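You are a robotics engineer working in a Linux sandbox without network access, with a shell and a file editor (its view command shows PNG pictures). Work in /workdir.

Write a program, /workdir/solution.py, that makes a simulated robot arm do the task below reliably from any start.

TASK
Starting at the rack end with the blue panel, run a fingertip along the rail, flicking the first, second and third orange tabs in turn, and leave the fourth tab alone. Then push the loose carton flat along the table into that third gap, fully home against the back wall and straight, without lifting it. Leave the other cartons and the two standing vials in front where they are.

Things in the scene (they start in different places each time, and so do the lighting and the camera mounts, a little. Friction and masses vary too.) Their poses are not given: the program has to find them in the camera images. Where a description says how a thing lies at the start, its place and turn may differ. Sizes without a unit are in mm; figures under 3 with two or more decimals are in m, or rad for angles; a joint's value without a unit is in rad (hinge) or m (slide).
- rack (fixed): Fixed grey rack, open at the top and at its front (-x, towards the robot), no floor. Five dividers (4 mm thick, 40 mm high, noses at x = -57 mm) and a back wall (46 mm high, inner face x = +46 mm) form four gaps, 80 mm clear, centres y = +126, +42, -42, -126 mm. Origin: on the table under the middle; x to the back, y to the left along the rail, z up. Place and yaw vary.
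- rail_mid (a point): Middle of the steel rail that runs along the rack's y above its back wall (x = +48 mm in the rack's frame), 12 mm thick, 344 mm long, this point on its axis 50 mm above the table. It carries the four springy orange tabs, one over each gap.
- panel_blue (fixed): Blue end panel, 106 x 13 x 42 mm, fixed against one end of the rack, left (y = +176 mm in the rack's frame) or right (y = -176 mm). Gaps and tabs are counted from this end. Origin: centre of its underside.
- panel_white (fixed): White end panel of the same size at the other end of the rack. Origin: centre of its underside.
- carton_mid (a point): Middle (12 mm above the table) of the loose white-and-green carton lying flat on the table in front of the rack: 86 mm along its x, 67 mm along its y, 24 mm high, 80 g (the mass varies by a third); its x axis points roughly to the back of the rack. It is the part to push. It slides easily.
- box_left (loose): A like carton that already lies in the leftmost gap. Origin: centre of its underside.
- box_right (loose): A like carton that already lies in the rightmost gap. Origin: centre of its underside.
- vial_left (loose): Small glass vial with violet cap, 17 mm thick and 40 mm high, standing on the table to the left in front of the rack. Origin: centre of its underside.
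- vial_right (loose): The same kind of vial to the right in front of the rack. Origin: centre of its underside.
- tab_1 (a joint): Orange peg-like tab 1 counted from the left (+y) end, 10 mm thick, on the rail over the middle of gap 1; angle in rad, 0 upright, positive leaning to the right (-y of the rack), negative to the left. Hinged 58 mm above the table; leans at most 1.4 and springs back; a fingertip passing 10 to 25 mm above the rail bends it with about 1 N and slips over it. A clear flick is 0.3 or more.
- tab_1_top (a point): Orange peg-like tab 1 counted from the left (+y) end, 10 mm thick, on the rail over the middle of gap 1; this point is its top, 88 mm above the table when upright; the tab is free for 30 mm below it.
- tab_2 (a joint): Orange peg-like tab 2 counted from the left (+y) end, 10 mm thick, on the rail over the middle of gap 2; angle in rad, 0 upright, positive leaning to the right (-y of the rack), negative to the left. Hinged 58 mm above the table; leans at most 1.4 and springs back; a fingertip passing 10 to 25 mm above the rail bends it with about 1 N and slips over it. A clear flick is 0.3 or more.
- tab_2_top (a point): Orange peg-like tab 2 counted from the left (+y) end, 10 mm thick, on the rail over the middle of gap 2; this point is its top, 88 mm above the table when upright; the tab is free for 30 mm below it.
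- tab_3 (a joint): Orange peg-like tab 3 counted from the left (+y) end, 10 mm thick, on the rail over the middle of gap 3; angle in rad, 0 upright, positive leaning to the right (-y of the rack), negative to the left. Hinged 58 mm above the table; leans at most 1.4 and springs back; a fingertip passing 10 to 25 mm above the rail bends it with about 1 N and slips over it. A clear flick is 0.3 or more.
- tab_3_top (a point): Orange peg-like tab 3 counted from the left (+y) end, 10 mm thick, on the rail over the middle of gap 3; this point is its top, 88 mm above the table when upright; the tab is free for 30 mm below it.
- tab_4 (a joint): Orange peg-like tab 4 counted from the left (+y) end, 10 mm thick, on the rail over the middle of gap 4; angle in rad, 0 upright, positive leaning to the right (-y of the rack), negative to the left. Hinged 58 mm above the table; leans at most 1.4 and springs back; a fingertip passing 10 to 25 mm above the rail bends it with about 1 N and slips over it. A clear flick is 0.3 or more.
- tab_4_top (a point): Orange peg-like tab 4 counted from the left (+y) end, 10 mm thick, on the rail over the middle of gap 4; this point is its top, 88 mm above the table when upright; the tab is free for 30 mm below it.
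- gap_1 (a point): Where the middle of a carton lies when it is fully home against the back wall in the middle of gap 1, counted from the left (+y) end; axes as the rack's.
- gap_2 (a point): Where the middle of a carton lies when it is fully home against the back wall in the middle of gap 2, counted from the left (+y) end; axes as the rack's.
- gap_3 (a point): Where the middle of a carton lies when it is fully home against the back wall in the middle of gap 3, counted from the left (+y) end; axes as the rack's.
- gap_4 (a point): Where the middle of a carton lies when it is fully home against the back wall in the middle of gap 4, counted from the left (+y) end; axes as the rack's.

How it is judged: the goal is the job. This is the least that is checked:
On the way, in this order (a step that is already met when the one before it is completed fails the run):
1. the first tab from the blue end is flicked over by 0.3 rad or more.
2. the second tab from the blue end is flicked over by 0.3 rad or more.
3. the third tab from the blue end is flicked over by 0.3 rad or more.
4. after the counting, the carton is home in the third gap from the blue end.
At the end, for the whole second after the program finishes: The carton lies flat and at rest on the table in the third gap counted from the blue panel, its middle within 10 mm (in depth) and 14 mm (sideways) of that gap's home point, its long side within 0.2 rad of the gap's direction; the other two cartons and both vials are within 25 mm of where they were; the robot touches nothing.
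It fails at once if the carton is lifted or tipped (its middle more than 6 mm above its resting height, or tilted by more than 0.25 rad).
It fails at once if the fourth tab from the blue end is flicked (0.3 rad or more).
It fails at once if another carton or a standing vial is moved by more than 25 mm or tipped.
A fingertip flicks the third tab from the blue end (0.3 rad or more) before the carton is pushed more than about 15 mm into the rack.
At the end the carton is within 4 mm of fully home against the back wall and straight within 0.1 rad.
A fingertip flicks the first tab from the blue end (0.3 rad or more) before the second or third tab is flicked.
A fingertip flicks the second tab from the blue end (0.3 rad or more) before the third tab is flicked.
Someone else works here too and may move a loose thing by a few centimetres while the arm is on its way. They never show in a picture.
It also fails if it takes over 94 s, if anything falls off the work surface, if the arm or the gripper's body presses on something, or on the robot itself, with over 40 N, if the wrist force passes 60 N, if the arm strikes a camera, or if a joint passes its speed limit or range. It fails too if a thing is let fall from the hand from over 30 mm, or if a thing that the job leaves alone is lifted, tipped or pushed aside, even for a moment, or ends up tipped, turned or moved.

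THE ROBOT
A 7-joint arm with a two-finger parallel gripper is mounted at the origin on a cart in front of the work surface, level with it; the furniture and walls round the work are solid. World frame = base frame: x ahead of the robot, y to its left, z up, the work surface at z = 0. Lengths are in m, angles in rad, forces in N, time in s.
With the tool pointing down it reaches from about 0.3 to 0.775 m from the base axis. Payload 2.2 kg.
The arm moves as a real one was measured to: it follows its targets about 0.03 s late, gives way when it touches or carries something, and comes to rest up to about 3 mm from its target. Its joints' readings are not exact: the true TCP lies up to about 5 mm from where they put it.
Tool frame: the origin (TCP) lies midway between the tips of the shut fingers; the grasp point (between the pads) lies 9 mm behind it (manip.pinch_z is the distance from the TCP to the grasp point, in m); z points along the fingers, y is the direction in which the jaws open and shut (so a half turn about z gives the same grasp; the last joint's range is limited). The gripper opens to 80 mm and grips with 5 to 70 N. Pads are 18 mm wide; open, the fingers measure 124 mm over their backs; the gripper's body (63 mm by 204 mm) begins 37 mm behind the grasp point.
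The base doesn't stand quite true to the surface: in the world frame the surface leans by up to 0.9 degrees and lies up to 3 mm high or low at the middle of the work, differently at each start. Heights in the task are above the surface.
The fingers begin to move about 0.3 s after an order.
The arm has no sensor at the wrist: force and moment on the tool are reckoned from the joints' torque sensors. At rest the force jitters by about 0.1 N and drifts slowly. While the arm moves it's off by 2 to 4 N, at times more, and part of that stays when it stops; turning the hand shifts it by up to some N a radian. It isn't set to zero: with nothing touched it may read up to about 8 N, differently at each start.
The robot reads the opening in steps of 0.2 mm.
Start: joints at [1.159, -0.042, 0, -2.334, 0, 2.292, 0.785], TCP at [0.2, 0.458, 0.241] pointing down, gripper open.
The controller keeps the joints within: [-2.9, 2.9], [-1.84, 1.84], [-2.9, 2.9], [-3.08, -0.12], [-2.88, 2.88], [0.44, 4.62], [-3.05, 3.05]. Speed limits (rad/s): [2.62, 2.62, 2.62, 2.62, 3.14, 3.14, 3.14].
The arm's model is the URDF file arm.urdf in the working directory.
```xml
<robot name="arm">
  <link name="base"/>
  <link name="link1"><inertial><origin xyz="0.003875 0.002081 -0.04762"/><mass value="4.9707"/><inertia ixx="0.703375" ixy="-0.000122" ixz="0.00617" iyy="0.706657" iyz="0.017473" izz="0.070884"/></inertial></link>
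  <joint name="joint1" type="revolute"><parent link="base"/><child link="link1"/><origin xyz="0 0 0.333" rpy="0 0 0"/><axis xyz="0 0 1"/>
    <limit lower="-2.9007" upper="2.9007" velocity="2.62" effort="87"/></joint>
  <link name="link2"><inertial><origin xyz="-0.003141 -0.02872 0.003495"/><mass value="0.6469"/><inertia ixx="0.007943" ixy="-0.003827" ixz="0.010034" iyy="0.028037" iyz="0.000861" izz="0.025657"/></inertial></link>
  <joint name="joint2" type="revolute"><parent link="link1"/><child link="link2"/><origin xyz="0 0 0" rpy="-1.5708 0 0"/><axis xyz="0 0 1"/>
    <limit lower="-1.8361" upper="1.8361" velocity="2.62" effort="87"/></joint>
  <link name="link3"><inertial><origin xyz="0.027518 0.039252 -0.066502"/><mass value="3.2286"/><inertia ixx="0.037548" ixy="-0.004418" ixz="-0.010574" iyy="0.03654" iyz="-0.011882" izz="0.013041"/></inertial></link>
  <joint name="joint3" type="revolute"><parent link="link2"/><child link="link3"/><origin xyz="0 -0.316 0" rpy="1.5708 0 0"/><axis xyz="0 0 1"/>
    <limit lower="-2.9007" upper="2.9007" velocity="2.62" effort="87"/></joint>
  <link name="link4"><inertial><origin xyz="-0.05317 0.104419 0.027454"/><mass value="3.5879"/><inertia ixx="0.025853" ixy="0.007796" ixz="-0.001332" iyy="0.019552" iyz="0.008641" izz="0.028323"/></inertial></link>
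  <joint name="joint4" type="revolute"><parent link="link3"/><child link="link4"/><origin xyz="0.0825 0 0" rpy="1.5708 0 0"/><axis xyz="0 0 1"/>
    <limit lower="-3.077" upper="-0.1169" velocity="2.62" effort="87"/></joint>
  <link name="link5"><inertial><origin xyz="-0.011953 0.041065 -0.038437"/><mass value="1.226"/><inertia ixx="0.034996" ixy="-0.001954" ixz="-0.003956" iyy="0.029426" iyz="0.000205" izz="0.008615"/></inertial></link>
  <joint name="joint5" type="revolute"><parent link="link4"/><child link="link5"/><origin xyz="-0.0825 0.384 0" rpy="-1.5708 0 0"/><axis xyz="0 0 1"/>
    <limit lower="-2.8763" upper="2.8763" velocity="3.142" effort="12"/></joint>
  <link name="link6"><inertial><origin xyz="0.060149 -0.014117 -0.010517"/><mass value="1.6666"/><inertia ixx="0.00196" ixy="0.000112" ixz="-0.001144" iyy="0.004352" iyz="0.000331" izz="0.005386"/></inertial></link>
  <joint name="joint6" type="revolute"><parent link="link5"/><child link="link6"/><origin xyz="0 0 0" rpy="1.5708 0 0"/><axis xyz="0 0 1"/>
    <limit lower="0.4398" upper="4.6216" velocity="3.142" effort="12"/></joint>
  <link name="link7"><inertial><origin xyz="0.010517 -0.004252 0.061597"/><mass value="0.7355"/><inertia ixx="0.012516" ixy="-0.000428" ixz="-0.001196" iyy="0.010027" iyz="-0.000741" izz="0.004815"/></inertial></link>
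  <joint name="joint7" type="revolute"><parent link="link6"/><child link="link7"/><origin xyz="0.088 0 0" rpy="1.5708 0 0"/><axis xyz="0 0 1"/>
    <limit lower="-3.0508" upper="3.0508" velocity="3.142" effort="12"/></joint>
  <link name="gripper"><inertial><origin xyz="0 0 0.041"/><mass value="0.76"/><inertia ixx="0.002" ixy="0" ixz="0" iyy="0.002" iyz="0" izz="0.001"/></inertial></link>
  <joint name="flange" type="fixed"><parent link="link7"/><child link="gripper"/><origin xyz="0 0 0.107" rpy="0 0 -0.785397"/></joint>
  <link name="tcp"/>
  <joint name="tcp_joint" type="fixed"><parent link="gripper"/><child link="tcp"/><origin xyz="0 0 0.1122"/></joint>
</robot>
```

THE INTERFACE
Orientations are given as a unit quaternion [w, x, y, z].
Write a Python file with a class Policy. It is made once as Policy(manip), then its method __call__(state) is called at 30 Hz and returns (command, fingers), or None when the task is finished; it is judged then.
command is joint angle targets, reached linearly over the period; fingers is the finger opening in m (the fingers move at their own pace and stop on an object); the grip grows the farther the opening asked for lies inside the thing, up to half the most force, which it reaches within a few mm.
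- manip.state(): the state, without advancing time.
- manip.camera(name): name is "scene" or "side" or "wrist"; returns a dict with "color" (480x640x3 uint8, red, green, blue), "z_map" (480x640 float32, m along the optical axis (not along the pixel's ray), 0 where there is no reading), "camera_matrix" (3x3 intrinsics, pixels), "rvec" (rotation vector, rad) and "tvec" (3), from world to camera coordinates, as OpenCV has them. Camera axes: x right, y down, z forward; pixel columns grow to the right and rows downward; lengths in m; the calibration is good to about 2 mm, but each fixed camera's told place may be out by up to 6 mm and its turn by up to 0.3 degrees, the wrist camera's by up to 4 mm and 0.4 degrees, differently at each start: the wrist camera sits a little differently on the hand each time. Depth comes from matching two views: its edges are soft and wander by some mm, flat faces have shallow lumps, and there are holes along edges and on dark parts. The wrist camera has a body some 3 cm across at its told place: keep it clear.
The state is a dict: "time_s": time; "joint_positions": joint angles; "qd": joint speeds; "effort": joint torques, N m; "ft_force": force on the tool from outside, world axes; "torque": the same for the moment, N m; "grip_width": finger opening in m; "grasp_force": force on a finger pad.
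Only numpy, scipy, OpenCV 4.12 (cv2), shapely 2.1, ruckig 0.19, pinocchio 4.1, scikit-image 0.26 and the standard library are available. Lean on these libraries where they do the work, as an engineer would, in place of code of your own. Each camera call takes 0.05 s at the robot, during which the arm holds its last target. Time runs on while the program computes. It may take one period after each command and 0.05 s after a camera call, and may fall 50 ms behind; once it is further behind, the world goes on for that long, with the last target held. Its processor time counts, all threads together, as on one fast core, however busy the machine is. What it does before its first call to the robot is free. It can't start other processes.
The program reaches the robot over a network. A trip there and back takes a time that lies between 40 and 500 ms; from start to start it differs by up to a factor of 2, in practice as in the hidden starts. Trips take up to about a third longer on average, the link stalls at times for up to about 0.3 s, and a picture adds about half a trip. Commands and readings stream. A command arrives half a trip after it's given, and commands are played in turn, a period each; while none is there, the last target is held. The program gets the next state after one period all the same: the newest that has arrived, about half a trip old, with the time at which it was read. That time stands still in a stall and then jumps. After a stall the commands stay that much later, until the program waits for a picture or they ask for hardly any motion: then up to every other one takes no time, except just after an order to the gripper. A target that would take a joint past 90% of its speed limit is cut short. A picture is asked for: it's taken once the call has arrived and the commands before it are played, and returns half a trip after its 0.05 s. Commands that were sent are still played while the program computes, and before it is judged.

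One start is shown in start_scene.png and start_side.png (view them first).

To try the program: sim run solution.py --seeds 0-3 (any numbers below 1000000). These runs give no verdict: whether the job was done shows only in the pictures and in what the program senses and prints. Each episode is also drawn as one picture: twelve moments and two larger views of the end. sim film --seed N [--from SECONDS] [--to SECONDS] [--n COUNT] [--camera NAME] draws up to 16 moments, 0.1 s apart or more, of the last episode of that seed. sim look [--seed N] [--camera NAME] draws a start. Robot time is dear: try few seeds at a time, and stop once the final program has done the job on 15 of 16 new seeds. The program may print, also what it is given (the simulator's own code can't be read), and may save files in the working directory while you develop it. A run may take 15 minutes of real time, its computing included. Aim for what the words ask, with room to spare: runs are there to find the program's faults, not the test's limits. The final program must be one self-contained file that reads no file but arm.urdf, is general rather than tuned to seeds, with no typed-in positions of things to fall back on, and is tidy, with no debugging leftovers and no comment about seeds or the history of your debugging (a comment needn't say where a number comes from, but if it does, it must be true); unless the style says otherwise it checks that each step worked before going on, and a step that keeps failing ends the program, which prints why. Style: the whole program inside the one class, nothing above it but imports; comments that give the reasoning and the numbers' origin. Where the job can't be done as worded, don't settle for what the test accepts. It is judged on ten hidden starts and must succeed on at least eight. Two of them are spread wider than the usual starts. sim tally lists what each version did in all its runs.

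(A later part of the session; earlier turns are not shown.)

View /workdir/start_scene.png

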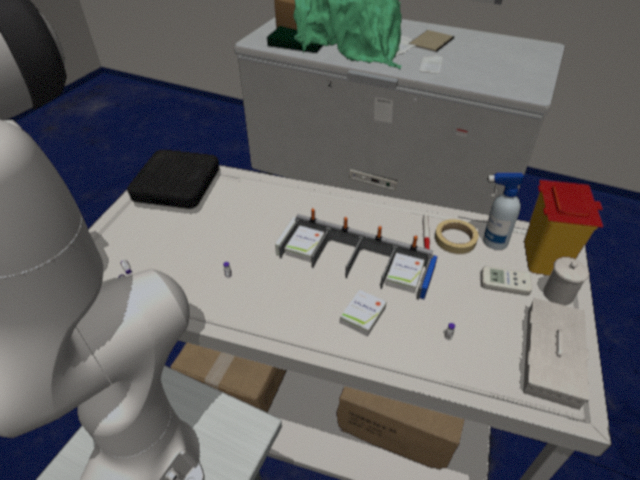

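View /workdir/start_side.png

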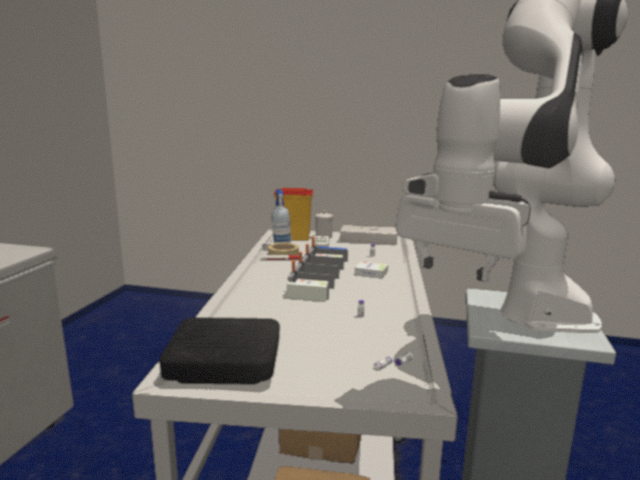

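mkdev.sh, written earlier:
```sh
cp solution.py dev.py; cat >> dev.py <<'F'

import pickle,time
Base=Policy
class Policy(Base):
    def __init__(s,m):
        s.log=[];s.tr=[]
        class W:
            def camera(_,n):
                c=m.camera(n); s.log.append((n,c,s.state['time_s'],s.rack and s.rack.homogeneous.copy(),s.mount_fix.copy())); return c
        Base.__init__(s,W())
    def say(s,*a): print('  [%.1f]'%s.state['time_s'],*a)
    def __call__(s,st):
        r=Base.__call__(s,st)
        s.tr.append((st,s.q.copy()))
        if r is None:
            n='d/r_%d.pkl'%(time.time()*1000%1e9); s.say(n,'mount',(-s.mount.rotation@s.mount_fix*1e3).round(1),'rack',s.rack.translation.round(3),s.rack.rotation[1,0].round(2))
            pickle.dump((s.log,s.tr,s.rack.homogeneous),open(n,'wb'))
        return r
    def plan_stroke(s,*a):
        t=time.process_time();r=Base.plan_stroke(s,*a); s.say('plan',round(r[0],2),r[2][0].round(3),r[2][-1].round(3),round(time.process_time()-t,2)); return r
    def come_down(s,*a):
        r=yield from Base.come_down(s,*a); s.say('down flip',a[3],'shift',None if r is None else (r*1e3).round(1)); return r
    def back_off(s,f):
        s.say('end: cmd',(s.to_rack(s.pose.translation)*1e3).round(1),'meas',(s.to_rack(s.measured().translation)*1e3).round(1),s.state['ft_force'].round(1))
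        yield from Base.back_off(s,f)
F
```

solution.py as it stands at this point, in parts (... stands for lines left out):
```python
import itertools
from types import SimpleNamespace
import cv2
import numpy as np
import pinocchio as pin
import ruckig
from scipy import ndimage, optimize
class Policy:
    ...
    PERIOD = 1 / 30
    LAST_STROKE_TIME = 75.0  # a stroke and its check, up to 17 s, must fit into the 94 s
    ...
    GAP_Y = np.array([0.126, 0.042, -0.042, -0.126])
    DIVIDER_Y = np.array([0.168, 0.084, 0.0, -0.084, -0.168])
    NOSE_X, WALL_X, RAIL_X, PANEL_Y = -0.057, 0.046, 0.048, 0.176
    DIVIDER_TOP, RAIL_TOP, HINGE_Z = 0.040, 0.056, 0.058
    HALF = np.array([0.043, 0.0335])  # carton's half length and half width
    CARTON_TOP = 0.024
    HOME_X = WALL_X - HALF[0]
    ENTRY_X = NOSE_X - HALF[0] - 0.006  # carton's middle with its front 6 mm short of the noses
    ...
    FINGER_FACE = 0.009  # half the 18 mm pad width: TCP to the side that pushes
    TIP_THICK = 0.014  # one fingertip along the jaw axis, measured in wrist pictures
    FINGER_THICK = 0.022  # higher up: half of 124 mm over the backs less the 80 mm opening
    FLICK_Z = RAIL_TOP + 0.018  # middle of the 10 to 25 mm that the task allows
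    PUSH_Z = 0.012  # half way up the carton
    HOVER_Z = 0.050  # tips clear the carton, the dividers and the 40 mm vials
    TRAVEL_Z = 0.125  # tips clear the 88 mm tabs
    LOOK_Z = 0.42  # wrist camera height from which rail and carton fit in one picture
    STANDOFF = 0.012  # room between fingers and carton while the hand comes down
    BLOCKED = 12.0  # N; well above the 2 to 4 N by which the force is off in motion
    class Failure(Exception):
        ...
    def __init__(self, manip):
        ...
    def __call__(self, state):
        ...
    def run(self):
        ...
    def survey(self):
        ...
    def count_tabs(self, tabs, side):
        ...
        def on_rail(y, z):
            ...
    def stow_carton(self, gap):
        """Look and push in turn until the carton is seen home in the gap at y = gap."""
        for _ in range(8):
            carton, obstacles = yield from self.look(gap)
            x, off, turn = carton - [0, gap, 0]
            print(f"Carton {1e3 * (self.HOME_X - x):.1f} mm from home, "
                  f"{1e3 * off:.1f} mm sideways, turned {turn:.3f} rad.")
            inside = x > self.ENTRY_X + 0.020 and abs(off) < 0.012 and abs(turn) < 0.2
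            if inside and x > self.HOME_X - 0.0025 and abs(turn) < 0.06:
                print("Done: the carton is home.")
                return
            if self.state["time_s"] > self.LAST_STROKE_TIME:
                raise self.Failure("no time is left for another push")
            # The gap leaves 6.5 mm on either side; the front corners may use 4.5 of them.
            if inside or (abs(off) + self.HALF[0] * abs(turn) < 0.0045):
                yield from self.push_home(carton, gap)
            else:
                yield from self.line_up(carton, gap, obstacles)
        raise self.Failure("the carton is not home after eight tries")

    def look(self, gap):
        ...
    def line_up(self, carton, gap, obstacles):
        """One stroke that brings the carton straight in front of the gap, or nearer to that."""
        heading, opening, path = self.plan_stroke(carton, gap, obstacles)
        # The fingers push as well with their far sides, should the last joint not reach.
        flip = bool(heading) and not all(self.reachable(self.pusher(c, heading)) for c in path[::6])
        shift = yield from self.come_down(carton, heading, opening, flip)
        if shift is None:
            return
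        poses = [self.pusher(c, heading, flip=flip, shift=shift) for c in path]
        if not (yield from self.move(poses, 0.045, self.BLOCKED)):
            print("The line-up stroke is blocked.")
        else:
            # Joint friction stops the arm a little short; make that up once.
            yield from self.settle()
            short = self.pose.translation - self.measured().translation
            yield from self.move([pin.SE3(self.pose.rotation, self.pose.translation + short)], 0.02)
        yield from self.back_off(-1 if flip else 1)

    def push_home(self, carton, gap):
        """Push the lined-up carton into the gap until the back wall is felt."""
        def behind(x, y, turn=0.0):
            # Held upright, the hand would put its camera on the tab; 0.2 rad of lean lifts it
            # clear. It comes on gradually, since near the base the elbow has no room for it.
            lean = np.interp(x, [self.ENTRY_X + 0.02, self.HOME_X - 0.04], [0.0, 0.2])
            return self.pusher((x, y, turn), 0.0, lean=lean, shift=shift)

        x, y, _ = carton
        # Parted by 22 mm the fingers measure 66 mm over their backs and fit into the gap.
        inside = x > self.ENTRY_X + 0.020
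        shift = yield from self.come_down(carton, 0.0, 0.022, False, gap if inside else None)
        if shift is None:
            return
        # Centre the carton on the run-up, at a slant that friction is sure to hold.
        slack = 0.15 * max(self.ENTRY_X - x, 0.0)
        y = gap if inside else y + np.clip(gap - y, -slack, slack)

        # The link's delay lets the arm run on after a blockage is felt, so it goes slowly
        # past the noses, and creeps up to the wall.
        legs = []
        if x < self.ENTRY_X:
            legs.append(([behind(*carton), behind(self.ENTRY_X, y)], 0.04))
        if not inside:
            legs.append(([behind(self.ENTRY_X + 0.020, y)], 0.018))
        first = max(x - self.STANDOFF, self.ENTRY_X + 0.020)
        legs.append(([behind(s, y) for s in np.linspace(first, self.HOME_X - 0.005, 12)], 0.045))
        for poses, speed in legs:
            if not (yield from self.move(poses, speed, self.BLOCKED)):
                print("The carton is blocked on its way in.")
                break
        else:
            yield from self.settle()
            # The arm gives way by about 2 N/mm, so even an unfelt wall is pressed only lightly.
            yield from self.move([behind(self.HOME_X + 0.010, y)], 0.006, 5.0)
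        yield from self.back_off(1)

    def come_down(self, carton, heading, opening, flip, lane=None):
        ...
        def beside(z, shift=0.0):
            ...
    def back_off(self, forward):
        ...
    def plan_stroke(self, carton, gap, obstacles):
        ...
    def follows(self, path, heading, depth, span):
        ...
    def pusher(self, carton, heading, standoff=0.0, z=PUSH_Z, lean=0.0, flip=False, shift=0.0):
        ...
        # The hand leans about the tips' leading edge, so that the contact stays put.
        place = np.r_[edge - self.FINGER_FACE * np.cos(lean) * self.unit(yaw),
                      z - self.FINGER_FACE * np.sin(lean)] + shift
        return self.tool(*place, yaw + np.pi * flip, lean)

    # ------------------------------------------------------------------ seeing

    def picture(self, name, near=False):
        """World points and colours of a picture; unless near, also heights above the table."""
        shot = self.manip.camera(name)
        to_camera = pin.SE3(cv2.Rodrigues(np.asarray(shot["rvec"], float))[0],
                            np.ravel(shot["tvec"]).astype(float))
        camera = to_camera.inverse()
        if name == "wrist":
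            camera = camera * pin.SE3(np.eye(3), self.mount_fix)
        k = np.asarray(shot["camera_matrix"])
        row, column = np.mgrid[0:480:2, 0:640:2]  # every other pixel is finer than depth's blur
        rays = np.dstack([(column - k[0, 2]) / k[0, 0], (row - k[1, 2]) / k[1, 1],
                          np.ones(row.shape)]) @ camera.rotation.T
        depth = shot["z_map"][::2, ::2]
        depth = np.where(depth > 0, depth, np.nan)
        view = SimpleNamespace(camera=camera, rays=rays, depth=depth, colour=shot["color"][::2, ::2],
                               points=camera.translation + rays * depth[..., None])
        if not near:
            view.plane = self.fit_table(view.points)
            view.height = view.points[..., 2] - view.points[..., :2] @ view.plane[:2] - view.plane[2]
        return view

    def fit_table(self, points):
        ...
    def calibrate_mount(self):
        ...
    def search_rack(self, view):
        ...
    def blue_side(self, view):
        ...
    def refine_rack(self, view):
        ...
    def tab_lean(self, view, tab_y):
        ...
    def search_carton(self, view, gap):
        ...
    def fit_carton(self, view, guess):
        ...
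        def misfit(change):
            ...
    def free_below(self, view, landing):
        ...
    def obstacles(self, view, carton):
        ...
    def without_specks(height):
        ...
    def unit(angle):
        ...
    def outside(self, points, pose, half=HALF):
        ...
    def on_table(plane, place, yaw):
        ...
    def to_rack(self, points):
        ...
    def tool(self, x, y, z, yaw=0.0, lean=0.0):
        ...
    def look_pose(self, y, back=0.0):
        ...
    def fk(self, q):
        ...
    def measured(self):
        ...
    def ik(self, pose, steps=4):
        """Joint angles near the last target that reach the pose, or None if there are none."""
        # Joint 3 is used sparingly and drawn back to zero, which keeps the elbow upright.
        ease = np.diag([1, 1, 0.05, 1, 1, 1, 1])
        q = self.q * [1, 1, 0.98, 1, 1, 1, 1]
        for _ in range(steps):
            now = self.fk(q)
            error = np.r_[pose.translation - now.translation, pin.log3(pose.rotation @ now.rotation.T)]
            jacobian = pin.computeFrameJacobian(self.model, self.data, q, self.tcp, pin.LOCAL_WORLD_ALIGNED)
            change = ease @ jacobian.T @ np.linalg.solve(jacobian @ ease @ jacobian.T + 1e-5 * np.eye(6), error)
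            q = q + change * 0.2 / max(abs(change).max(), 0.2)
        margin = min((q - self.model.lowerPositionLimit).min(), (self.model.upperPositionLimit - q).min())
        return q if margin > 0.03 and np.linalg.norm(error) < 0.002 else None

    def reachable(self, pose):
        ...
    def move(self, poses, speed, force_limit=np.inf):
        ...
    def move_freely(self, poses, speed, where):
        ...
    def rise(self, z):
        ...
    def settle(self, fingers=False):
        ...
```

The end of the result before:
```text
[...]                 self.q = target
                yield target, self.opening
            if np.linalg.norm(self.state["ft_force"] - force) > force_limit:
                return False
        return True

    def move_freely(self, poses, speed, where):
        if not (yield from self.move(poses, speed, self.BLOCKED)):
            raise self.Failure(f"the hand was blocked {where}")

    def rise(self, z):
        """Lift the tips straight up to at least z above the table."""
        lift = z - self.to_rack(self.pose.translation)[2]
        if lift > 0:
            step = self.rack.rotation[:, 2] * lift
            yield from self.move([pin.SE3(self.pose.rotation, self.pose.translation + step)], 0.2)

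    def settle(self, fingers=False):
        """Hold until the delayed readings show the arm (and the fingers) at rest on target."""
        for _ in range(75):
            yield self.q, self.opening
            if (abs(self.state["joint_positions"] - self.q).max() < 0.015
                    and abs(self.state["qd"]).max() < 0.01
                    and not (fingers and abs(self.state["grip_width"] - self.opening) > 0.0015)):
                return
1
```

```bash
cd /workdir; python - <<'E'
s=open('solution.py').read()
def R(a,b):
    global s
    assert s.count(a)==1,a
    s=s.replace(a,b)
R("# Joint friction stops the arm a little short; make that up once.","# The arm comes to rest up to 3 mm from its target; make that up once.")
R("short = self.pose.translation - self.measured().translation","short = np.clip(self.pose.translation - self.measured().translation, -0.003, 0.003)")
R("""            # Held upright, the hand would put its camera on the tab; 0.2 rad of lean lifts it
            # clear. It comes on gradually, since near the base the elbow has no room for it.""","""            # Held upright, the hand would bring its camera close to the tab; 0.2 rad of lean lifts
            # it clear. It comes on gradually, since near the base the elbow is almost fully bent.""")
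R("""        inside = x > self.ENTRY_X + 0.020
        shift""","""        shift""")
R("""        # Parted by 22 mm""","""        inside = x > self.ENTRY_X + 0.020
        # Parted by 22 mm""")
R("""            change = ease @ jacobian.T @ np.linalg.solve(jacobian @ ease @ jacobian.T + 1e-5 * np.eye(6), error)
""","""            damped = jacobian @ ease @ jacobian.T + 1e-5 * np.eye(6)
            change = ease @ jacobian.T @ np.linalg.solve(damped, error)
""")
R("""        \"\"\"World points and colours of a picture; unless near, also heights above the table.\"\"\"""","""        \"\"\"World points and colours of a picture; with table, also heights above the table.\"\"\"""")
s=s.replace("near=True","table=False").replace("def picture(self, name, near=False)","def picture(self, name, table=True)").replace("        if not near:\n","        if table:\n")
open('solution.py','w').write(s)
E
sim run solution.py --seeds 200-207 | tee a.log | grep -v -e 'printed'
```

```text
seed 200: ran (45.1 s, 0.09 s of it while the program computed)
  peaks (forces smoothed over 0.04 s; joint_speed as a share of its limit): {'wrist_N': 10.99, 'joint_speed': 0.64}
    Tab 1 bent by 0.93 rad.
    Tab 2 bent by 0.93 rad.
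    Tab 3 bent by 0.89 rad.
    Carton 145.0 mm from home, 105.0 mm sideways, turned 0.023 rad.
    Carton 145.6 mm from home, -0.2 mm sideways, turned 0.000 rad.
    Carton 0.0 mm from home, 1.5 mm sideways, turned 0.014 rad.
    Done: the carton is home.
seed 201: ran (42.36 s, 0.07 s of it while the program computed)
  peaks (forces smoothed over 0.04 s; joint_speed as a share of its limit): {'wrist_N': 9.83, 'joint_speed': 0.6}
    Tab 1 bent by 0.90 rad.
    Tab 2 bent by 0.90 rad.
    Tab 3 bent by 0.90 rad.
    Carton 146.9 mm from home, -14.1 mm sideways, turned -0.069 rad.
    Carton 147.0 mm from home, -0.1 mm sideways, turned -0.017 rad.
    Carton 0.2 mm from home, -1.2 mm sideways, turned 0.005 rad.
    Done: the carton is home.
seed 202: ran (49.9 s, 0.15 s of it while the program computed)
  peaks (forces smoothed over 0.04 s; joint_speed as a share of its limit): {'wrist_N': 9.1, 'joint_speed': 0.6}
    Tab 1 bent by 0.93 rad.
    Tab 2 bent by 0.95 rad.
    Tab 3 bent by 0.90 rad.
    Carton 140.5 mm from home, -6.5 mm sideways, turned -0.215 rad.
    Carton 139.9 mm from home, 5.4 mm sideways, turned 0.002 rad.
    Carton 113.4 mm from home, 0.0 mm sideways, turned 0.007 rad.
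    Carton -0.3 mm from home, 0.2 mm sideways, turned 0.011 rad.
    Done: the carton is home.
seed 203: ran (44.54 s, 0.08 s of it while the program computed)
  peaks (forces smoothed over 0.04 s; joint_speed as a share of its limit): {'wrist_N': 9.28, 'joint_speed': 0.63}
    Tab 1 bent by 0.95 rad.
    Tab 2 bent by 0.96 rad.
    Tab 3 bent by 0.90 rad.
    Carton 145.8 mm from home, 81.4 mm sideways, turned -0.094 rad.
    Carton 146.7 mm from home, -0.3 mm sideways, turned 0.004 rad.
    Carton 0.1 mm from home, 0.3 mm sideways, turned -0.003 rad.
    Done: the carton is home.
seed 204: ran (42.71 s)
  peaks (forces smoothed over 0.04 s; joint_speed as a share of its limit): {'wrist_N': 9.83, 'joint_speed': 0.58}
    Tab 1 bent by 0.93 rad.
    Tab 2 bent by 0.94 rad.
    Tab 3 bent by 0.94 rad.
    Carton 141.7 mm from home, 73.4 mm sideways, turned -0.029 rad.
    Carton 141.7 mm from home, -0.3 mm sideways, turned 0.003 rad.
    Carton 0.3 mm from home, 1.0 mm sideways, turned 0.002 rad.
    Done: the carton is home.
seed 205: ran (41.33 s)
  peaks (forces smoothed over 0.04 s; joint_speed as a share of its limit): {'wrist_N': 9.79, 'joint_speed': 0.64}
    Tab 1 bent by 0.91 rad.
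    Tab 2 bent by 0.91 rad.
    Tab 3 bent by 0.89 rad.
    Carton 144.0 mm from home, 38.6 mm sideways, turned 0.101 rad.
    Carton 143.9 mm from home, 0.1 mm sideways, turned -0.001 rad.
    Carton 0.2 mm from home, 0.4 mm sideways, turned -0.004 rad.
    Done: the carton is home.
seed 206: ran (43.54 s)
  peaks (forces smoothed over 0.04 s; joint_speed as a share of its limit): {'wrist_N': 6.57, 'joint_speed': 0.65}
    Tab 1 bent by 0.96 rad.
    Tab 2 bent by 0.95 rad.
    Tab 3 bent by 0.90 rad.
    Carton 141.7 mm from home, -85.5 mm sideways, turned -0.031 rad.
    Carton 142.2 mm from home, 0.4 mm sideways, turned 0.001 rad.
    Carton 0.1 mm from home, 1.0 mm sideways, turned -0.001 rad.
    Done: the carton is home.
seed 207: ran (42.44 s)
  peaks (forces smoothed over 0.04 s; joint_speed as a share of its limit): {'wrist_N': 11.37, 'joint_speed': 0.64}
    Tab 1 bent by 0.95 rad.
    Tab 2 bent by 0.97 rad.
    Tab 3 bent by 0.93 rad.
    Carton 147.0 mm from home, -51.0 mm sideways, turned 0.015 rad.
    Carton 147.0 mm from home, 0.9 mm sideways, turned -0.002 rad.
    Carton 0.4 mm from home, -1.5 mm sideways, turned 0.003 rad.
    Done: the carton is home.
seed 200 drawn, picture: /workdir/pics/film_42_200.png
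seed 201 drawn, picture: /workdir/pics/film_42_201.png
seed 202 drawn, picture: /workdir/pics/film_42_202.png
seed 203 drawn, picture: /workdir/pics/film_42_203.png
seed 204 drawn, picture: /workdir/pics/film_42_204.png
seed 205 drawn, picture: /workdir/pics/film_42_205.png
seed 206 drawn, picture: /workdir/pics/film_42_206.png
seed 207 drawn, picture: /workdir/pics/film_42_207.png
8 run
```

```bash
cd /workdir; sim run solution.py --seeds 208-215 | tee b.log | grep -v -e 'printed' -e drawn; python - <<'E'
import cv2,glob,numpy as np
I=[]
for s in range(200,216):
    i=cv2.imread(glob.glob(f'pics/film_*_{s}.png')[0])[675:,:600].copy();cv2.putText(i,str(s),(500,430),0,1,(0,0,255),2);I.append(cv2.resize(i,None,fx=.75,fy=.75))
cv2.imwrite('m0.png',np.vstack([np.hstack(I[k:k+4]) for k in range(0,16,4)]))
E
sim film --seed 200 --from 6 --to 13 --n 16 --camera wrist; sim film --seed 200 --from 19 --to 42 --n 16 --camera side
```

View /workdir/m0.png

```text
seed 208: ran (41.63 s)
  peaks (forces smoothed over 0.04 s; joint_speed as a share of its limit): {'wrist_N': 11.01, 'joint_speed': 0.61}
    Tab 1 bent by 0.95 rad.
    Tab 2 bent by 0.95 rad.
    Tab 3 bent by 0.92 rad.
    Carton 137.4 mm from home, -17.6 mm sideways, turned 0.173 rad.
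    Carton 138.4 mm from home, 0.4 mm sideways, turned -0.008 rad.
    Carton -0.1 mm from home, -1.9 mm sideways, turned -0.019 rad.
    Done: the carton is home.
seed 209: ran (44.63 s, 0.11 s of it while the program computed)
  peaks (forces smoothed over 0.04 s; joint_speed as a share of its limit): {'wrist_N': 7.85, 'joint_speed': 0.78}
    Tab 1 bent by 0.94 rad.
    Tab 2 bent by 0.95 rad.
    Tab 3 bent by 0.91 rad.
    Carton 141.9 mm from home, -93.1 mm sideways, turned 0.116 rad.
    Carton 142.3 mm from home, 0.4 mm sideways, turned -0.008 rad.
    Carton -0.0 mm from home, -1.1 mm sideways, turned -0.001 rad.
    Done: the carton is home.
seed 210: ran (42.83 s, 0.05 s of it while the program computed)
  peaks (forces smoothed over 0.04 s; joint_speed as a share of its limit): {'wrist_N': 6.66, 'joint_speed': 0.62}
    Tab 1 bent by 0.96 rad.
    Tab 2 bent by 0.95 rad.
    Tab 3 bent by 0.92 rad.
    Carton 142.8 mm from home, -101.8 mm sideways, turned -0.124 rad.
    Carton 142.9 mm from home, 2.2 mm sideways, turned -0.002 rad.
    Carton 0.2 mm from home, -0.0 mm sideways, turned -0.010 rad.
    Done: the carton is home.
seed 211: ran (43.28 s)
  peaks (forces smoothed over 0.04 s; joint_speed as a share of its limit): {'wrist_N': 9.87, 'joint_speed': 0.6}
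    Tab 1 bent by 0.93 rad.
    Tab 2 bent by 0.92 rad.
    Tab 3 bent by 0.89 rad.
    Carton 145.2 mm from home, 43.4 mm sideways, turned 0.024 rad.
    Carton 145.4 mm from home, 0.1 mm sideways, turned 0.001 rad.
    Carton 0.2 mm from home, -0.0 mm sideways, turned 0.003 rad.
    Done: the carton is home.
seed 212: ran (42.28 s)
  peaks (forces smoothed over 0.04 s; joint_speed as a share of its limit): {'wrist_N': 9.23, 'joint_speed': 0.62}
    Tab 1 bent by 0.91 rad.
    Tab 2 bent by 0.91 rad.
    Tab 3 bent by 0.92 rad.
    Carton 144.8 mm from home, -54.3 mm sideways, turned -0.138 rad.
    Carton 145.1 mm from home, 0.1 mm sideways, turned 0.004 rad.
    Carton -0.1 mm from home, 0.7 mm sideways, turned -0.003 rad.
    Done: the carton is home.
seed 213: ran (38.58 s)
  peaks (forces smoothed over 0.04 s; joint_speed as a share of its limit): {'wrist_N': 10.4, 'joint_speed': 0.58}
    Tab 1 bent by 0.92 rad.
    Tab 2 bent by 0.92 rad.
    Tab 3 bent by 0.91 rad.
    Carton 137.9 mm from home, -5.9 mm sideways, turned 0.205 rad.
    Carton 113.3 mm from home, 0.9 mm sideways, turned -0.003 rad.
    Carton 0.1 mm from home, 0.6 mm sideways, turned 0.003 rad.
    Done: the carton is home.
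seed 214: ran (40.26 s, 0.06 s of it while the program computed)
  peaks (forces smoothed over 0.04 s; joint_speed as a share of its limit): {'wrist_N': 7.52, 'joint_speed': 0.6}
    Tab 1 bent by 0.95 rad.
    Tab 2 bent by 0.93 rad.
    Tab 3 bent by 0.93 rad.
    Carton 139.0 mm from home, 6.1 mm sideways, turned 0.106 rad.
    Carton 140.3 mm from home, -0.3 mm sideways, turned -0.007 rad.
    Carton -0.3 mm from home, -0.9 mm sideways, turned -0.004 rad.
    Done: the carton is home.
seed 215: ran (43.05 s, 0.05 s of it while the program computed)
  peaks (forces smoothed over 0.04 s; joint_speed as a share of its limit): {'wrist_N': 9.12, 'joint_speed': 0.75}
    Tab 1 bent by 0.93 rad.
    Tab 2 bent by 0.94 rad.
    Tab 3 bent by 0.90 rad.
    Carton 147.4 mm from home, 49.1 mm sideways, turned -0.071 rad.
    Carton 147.7 mm from home, -0.2 mm sideways, turned -0.001 rad.
    Carton 0.2 mm from home, 1.0 mm sideways, turned 0.004 rad.
    Done: the carton is home.
8 run
picture: /workdir/pics/part_0_200.png
picture: /workdir/pics/part_1_200.png
```

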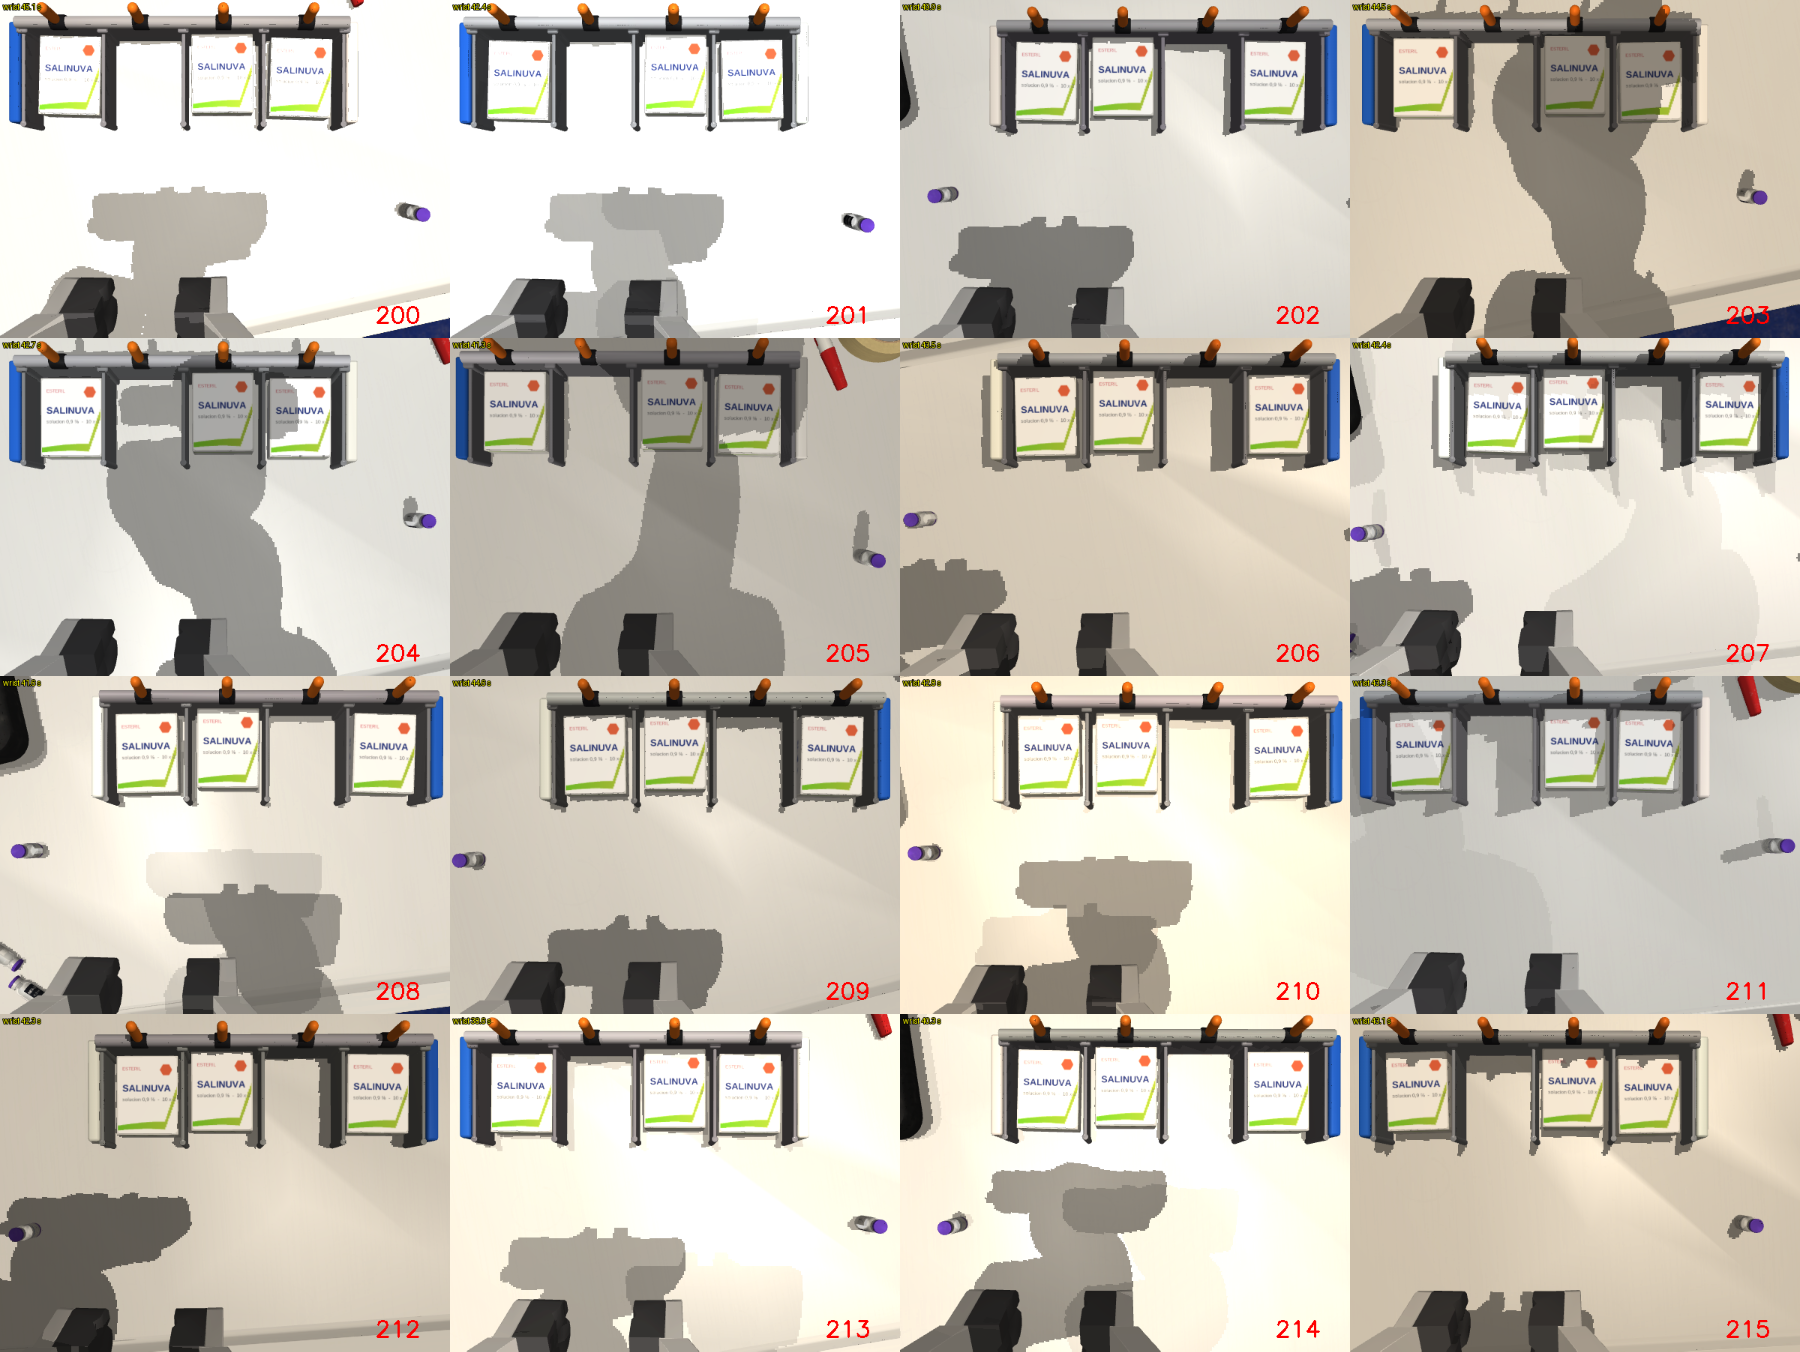

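```bash
cd /workdir; sim film --seed 207 --from 10.4 --to 13.4 --n 16 --camera wrist; sim tally solution.py; mkdir -p devtools; mv probe*.py v*.py off.py cov.py chk.py dbg.py reach.py marg.py sol_m.py show.py tr.py f?.py f?.tail dev.py mkdev.sh m*.png *.log d devtools/; ls
```

View /workdir/pics/part_1_200.png

View /workdir/pics/part_0_200.png

```text
picture: /workdir/pics/part_2_207.png
version 1, probe.py: 2 runs, on seeds 1-2; peak wrist force 1 N, highest fall 0 mm, largest shift of a thing to be left alone 0 mm
version 2, probe2.py: 8 runs, on seeds 3-10; peak wrist force 11 N, highest fall 0 mm, largest shift of a thing to be left alone 0 mm
version 3, dev.py: 2 runs, on seeds 3-4; peak wrist force 8 N, highest fall 0 mm, largest shift of a thing to be left alone 0 mm
version 4, dev.py: 6 runs, on seeds 20-25; peak wrist force 10 N, highest fall 0 mm, largest shift of a thing to be left alone 0 mm
version 5, f1.py: 2 runs, on seeds 22-23; peak wrist force 3 N, highest fall 0 mm, largest shift of a thing to be left alone 0 mm
version 6, f2.py: 2 runs, on seeds 20-21; peak wrist force 26 N, highest fall 4 mm, largest shift of a thing to be left alone 0 mm
version 7, f1.py: 1 runs, on seeds 22; peak wrist force 9 N, highest fall 0 mm, largest shift of a thing to be left alone 0 mm
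version 8, f2.py: 1 runs, on seeds 21; peak wrist force 19 N, highest fall 0 mm, largest shift of a thing to be left alone 0 mm
version 9, f3.py: 2 runs, on seeds 20,23; peak wrist force 11 N, highest fall 0 mm, largest shift of a thing to be left alone 0 mm
version 10, solution.py: 8 runs, on seeds 100-107; peak wrist force 13 N, highest fall 0 mm, largest shift of a thing to be left alone 0 mm
version 11, solution.py as it stands: 16 runs, on seeds 200-215; peak wrist force 11 N, highest fall 0 mm, largest shift of a thing to be left alone 0 mm
arm.urdf
devtools
pics
solution.py
start_scene.png
start_side.png
```

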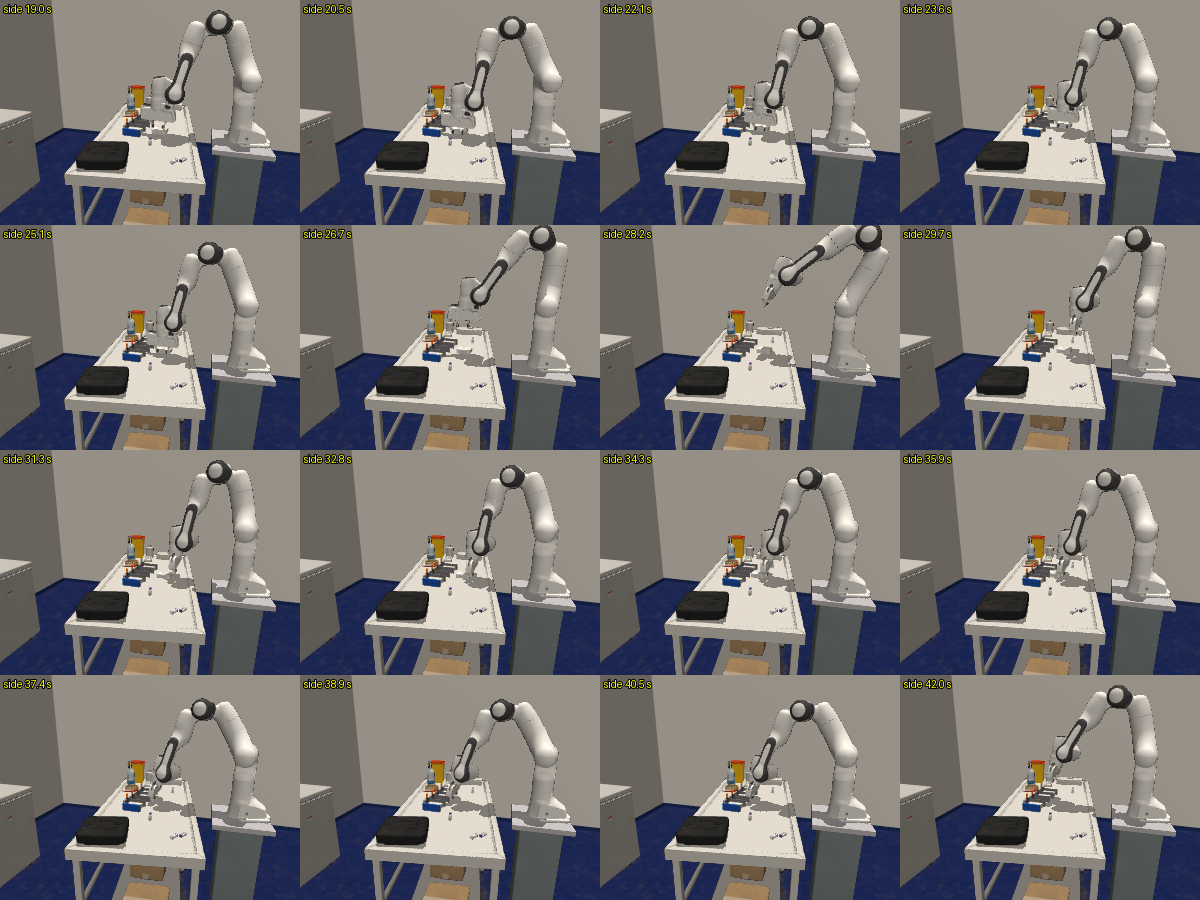

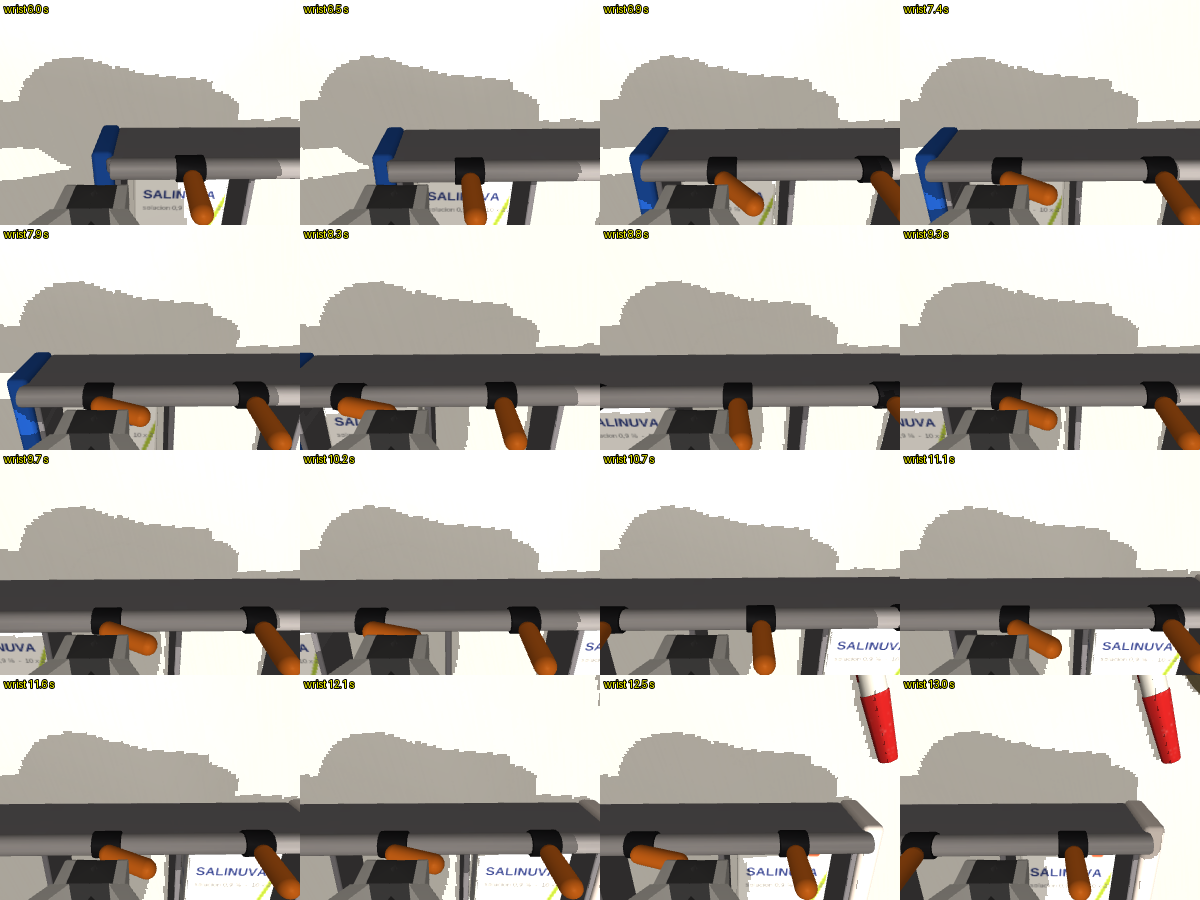

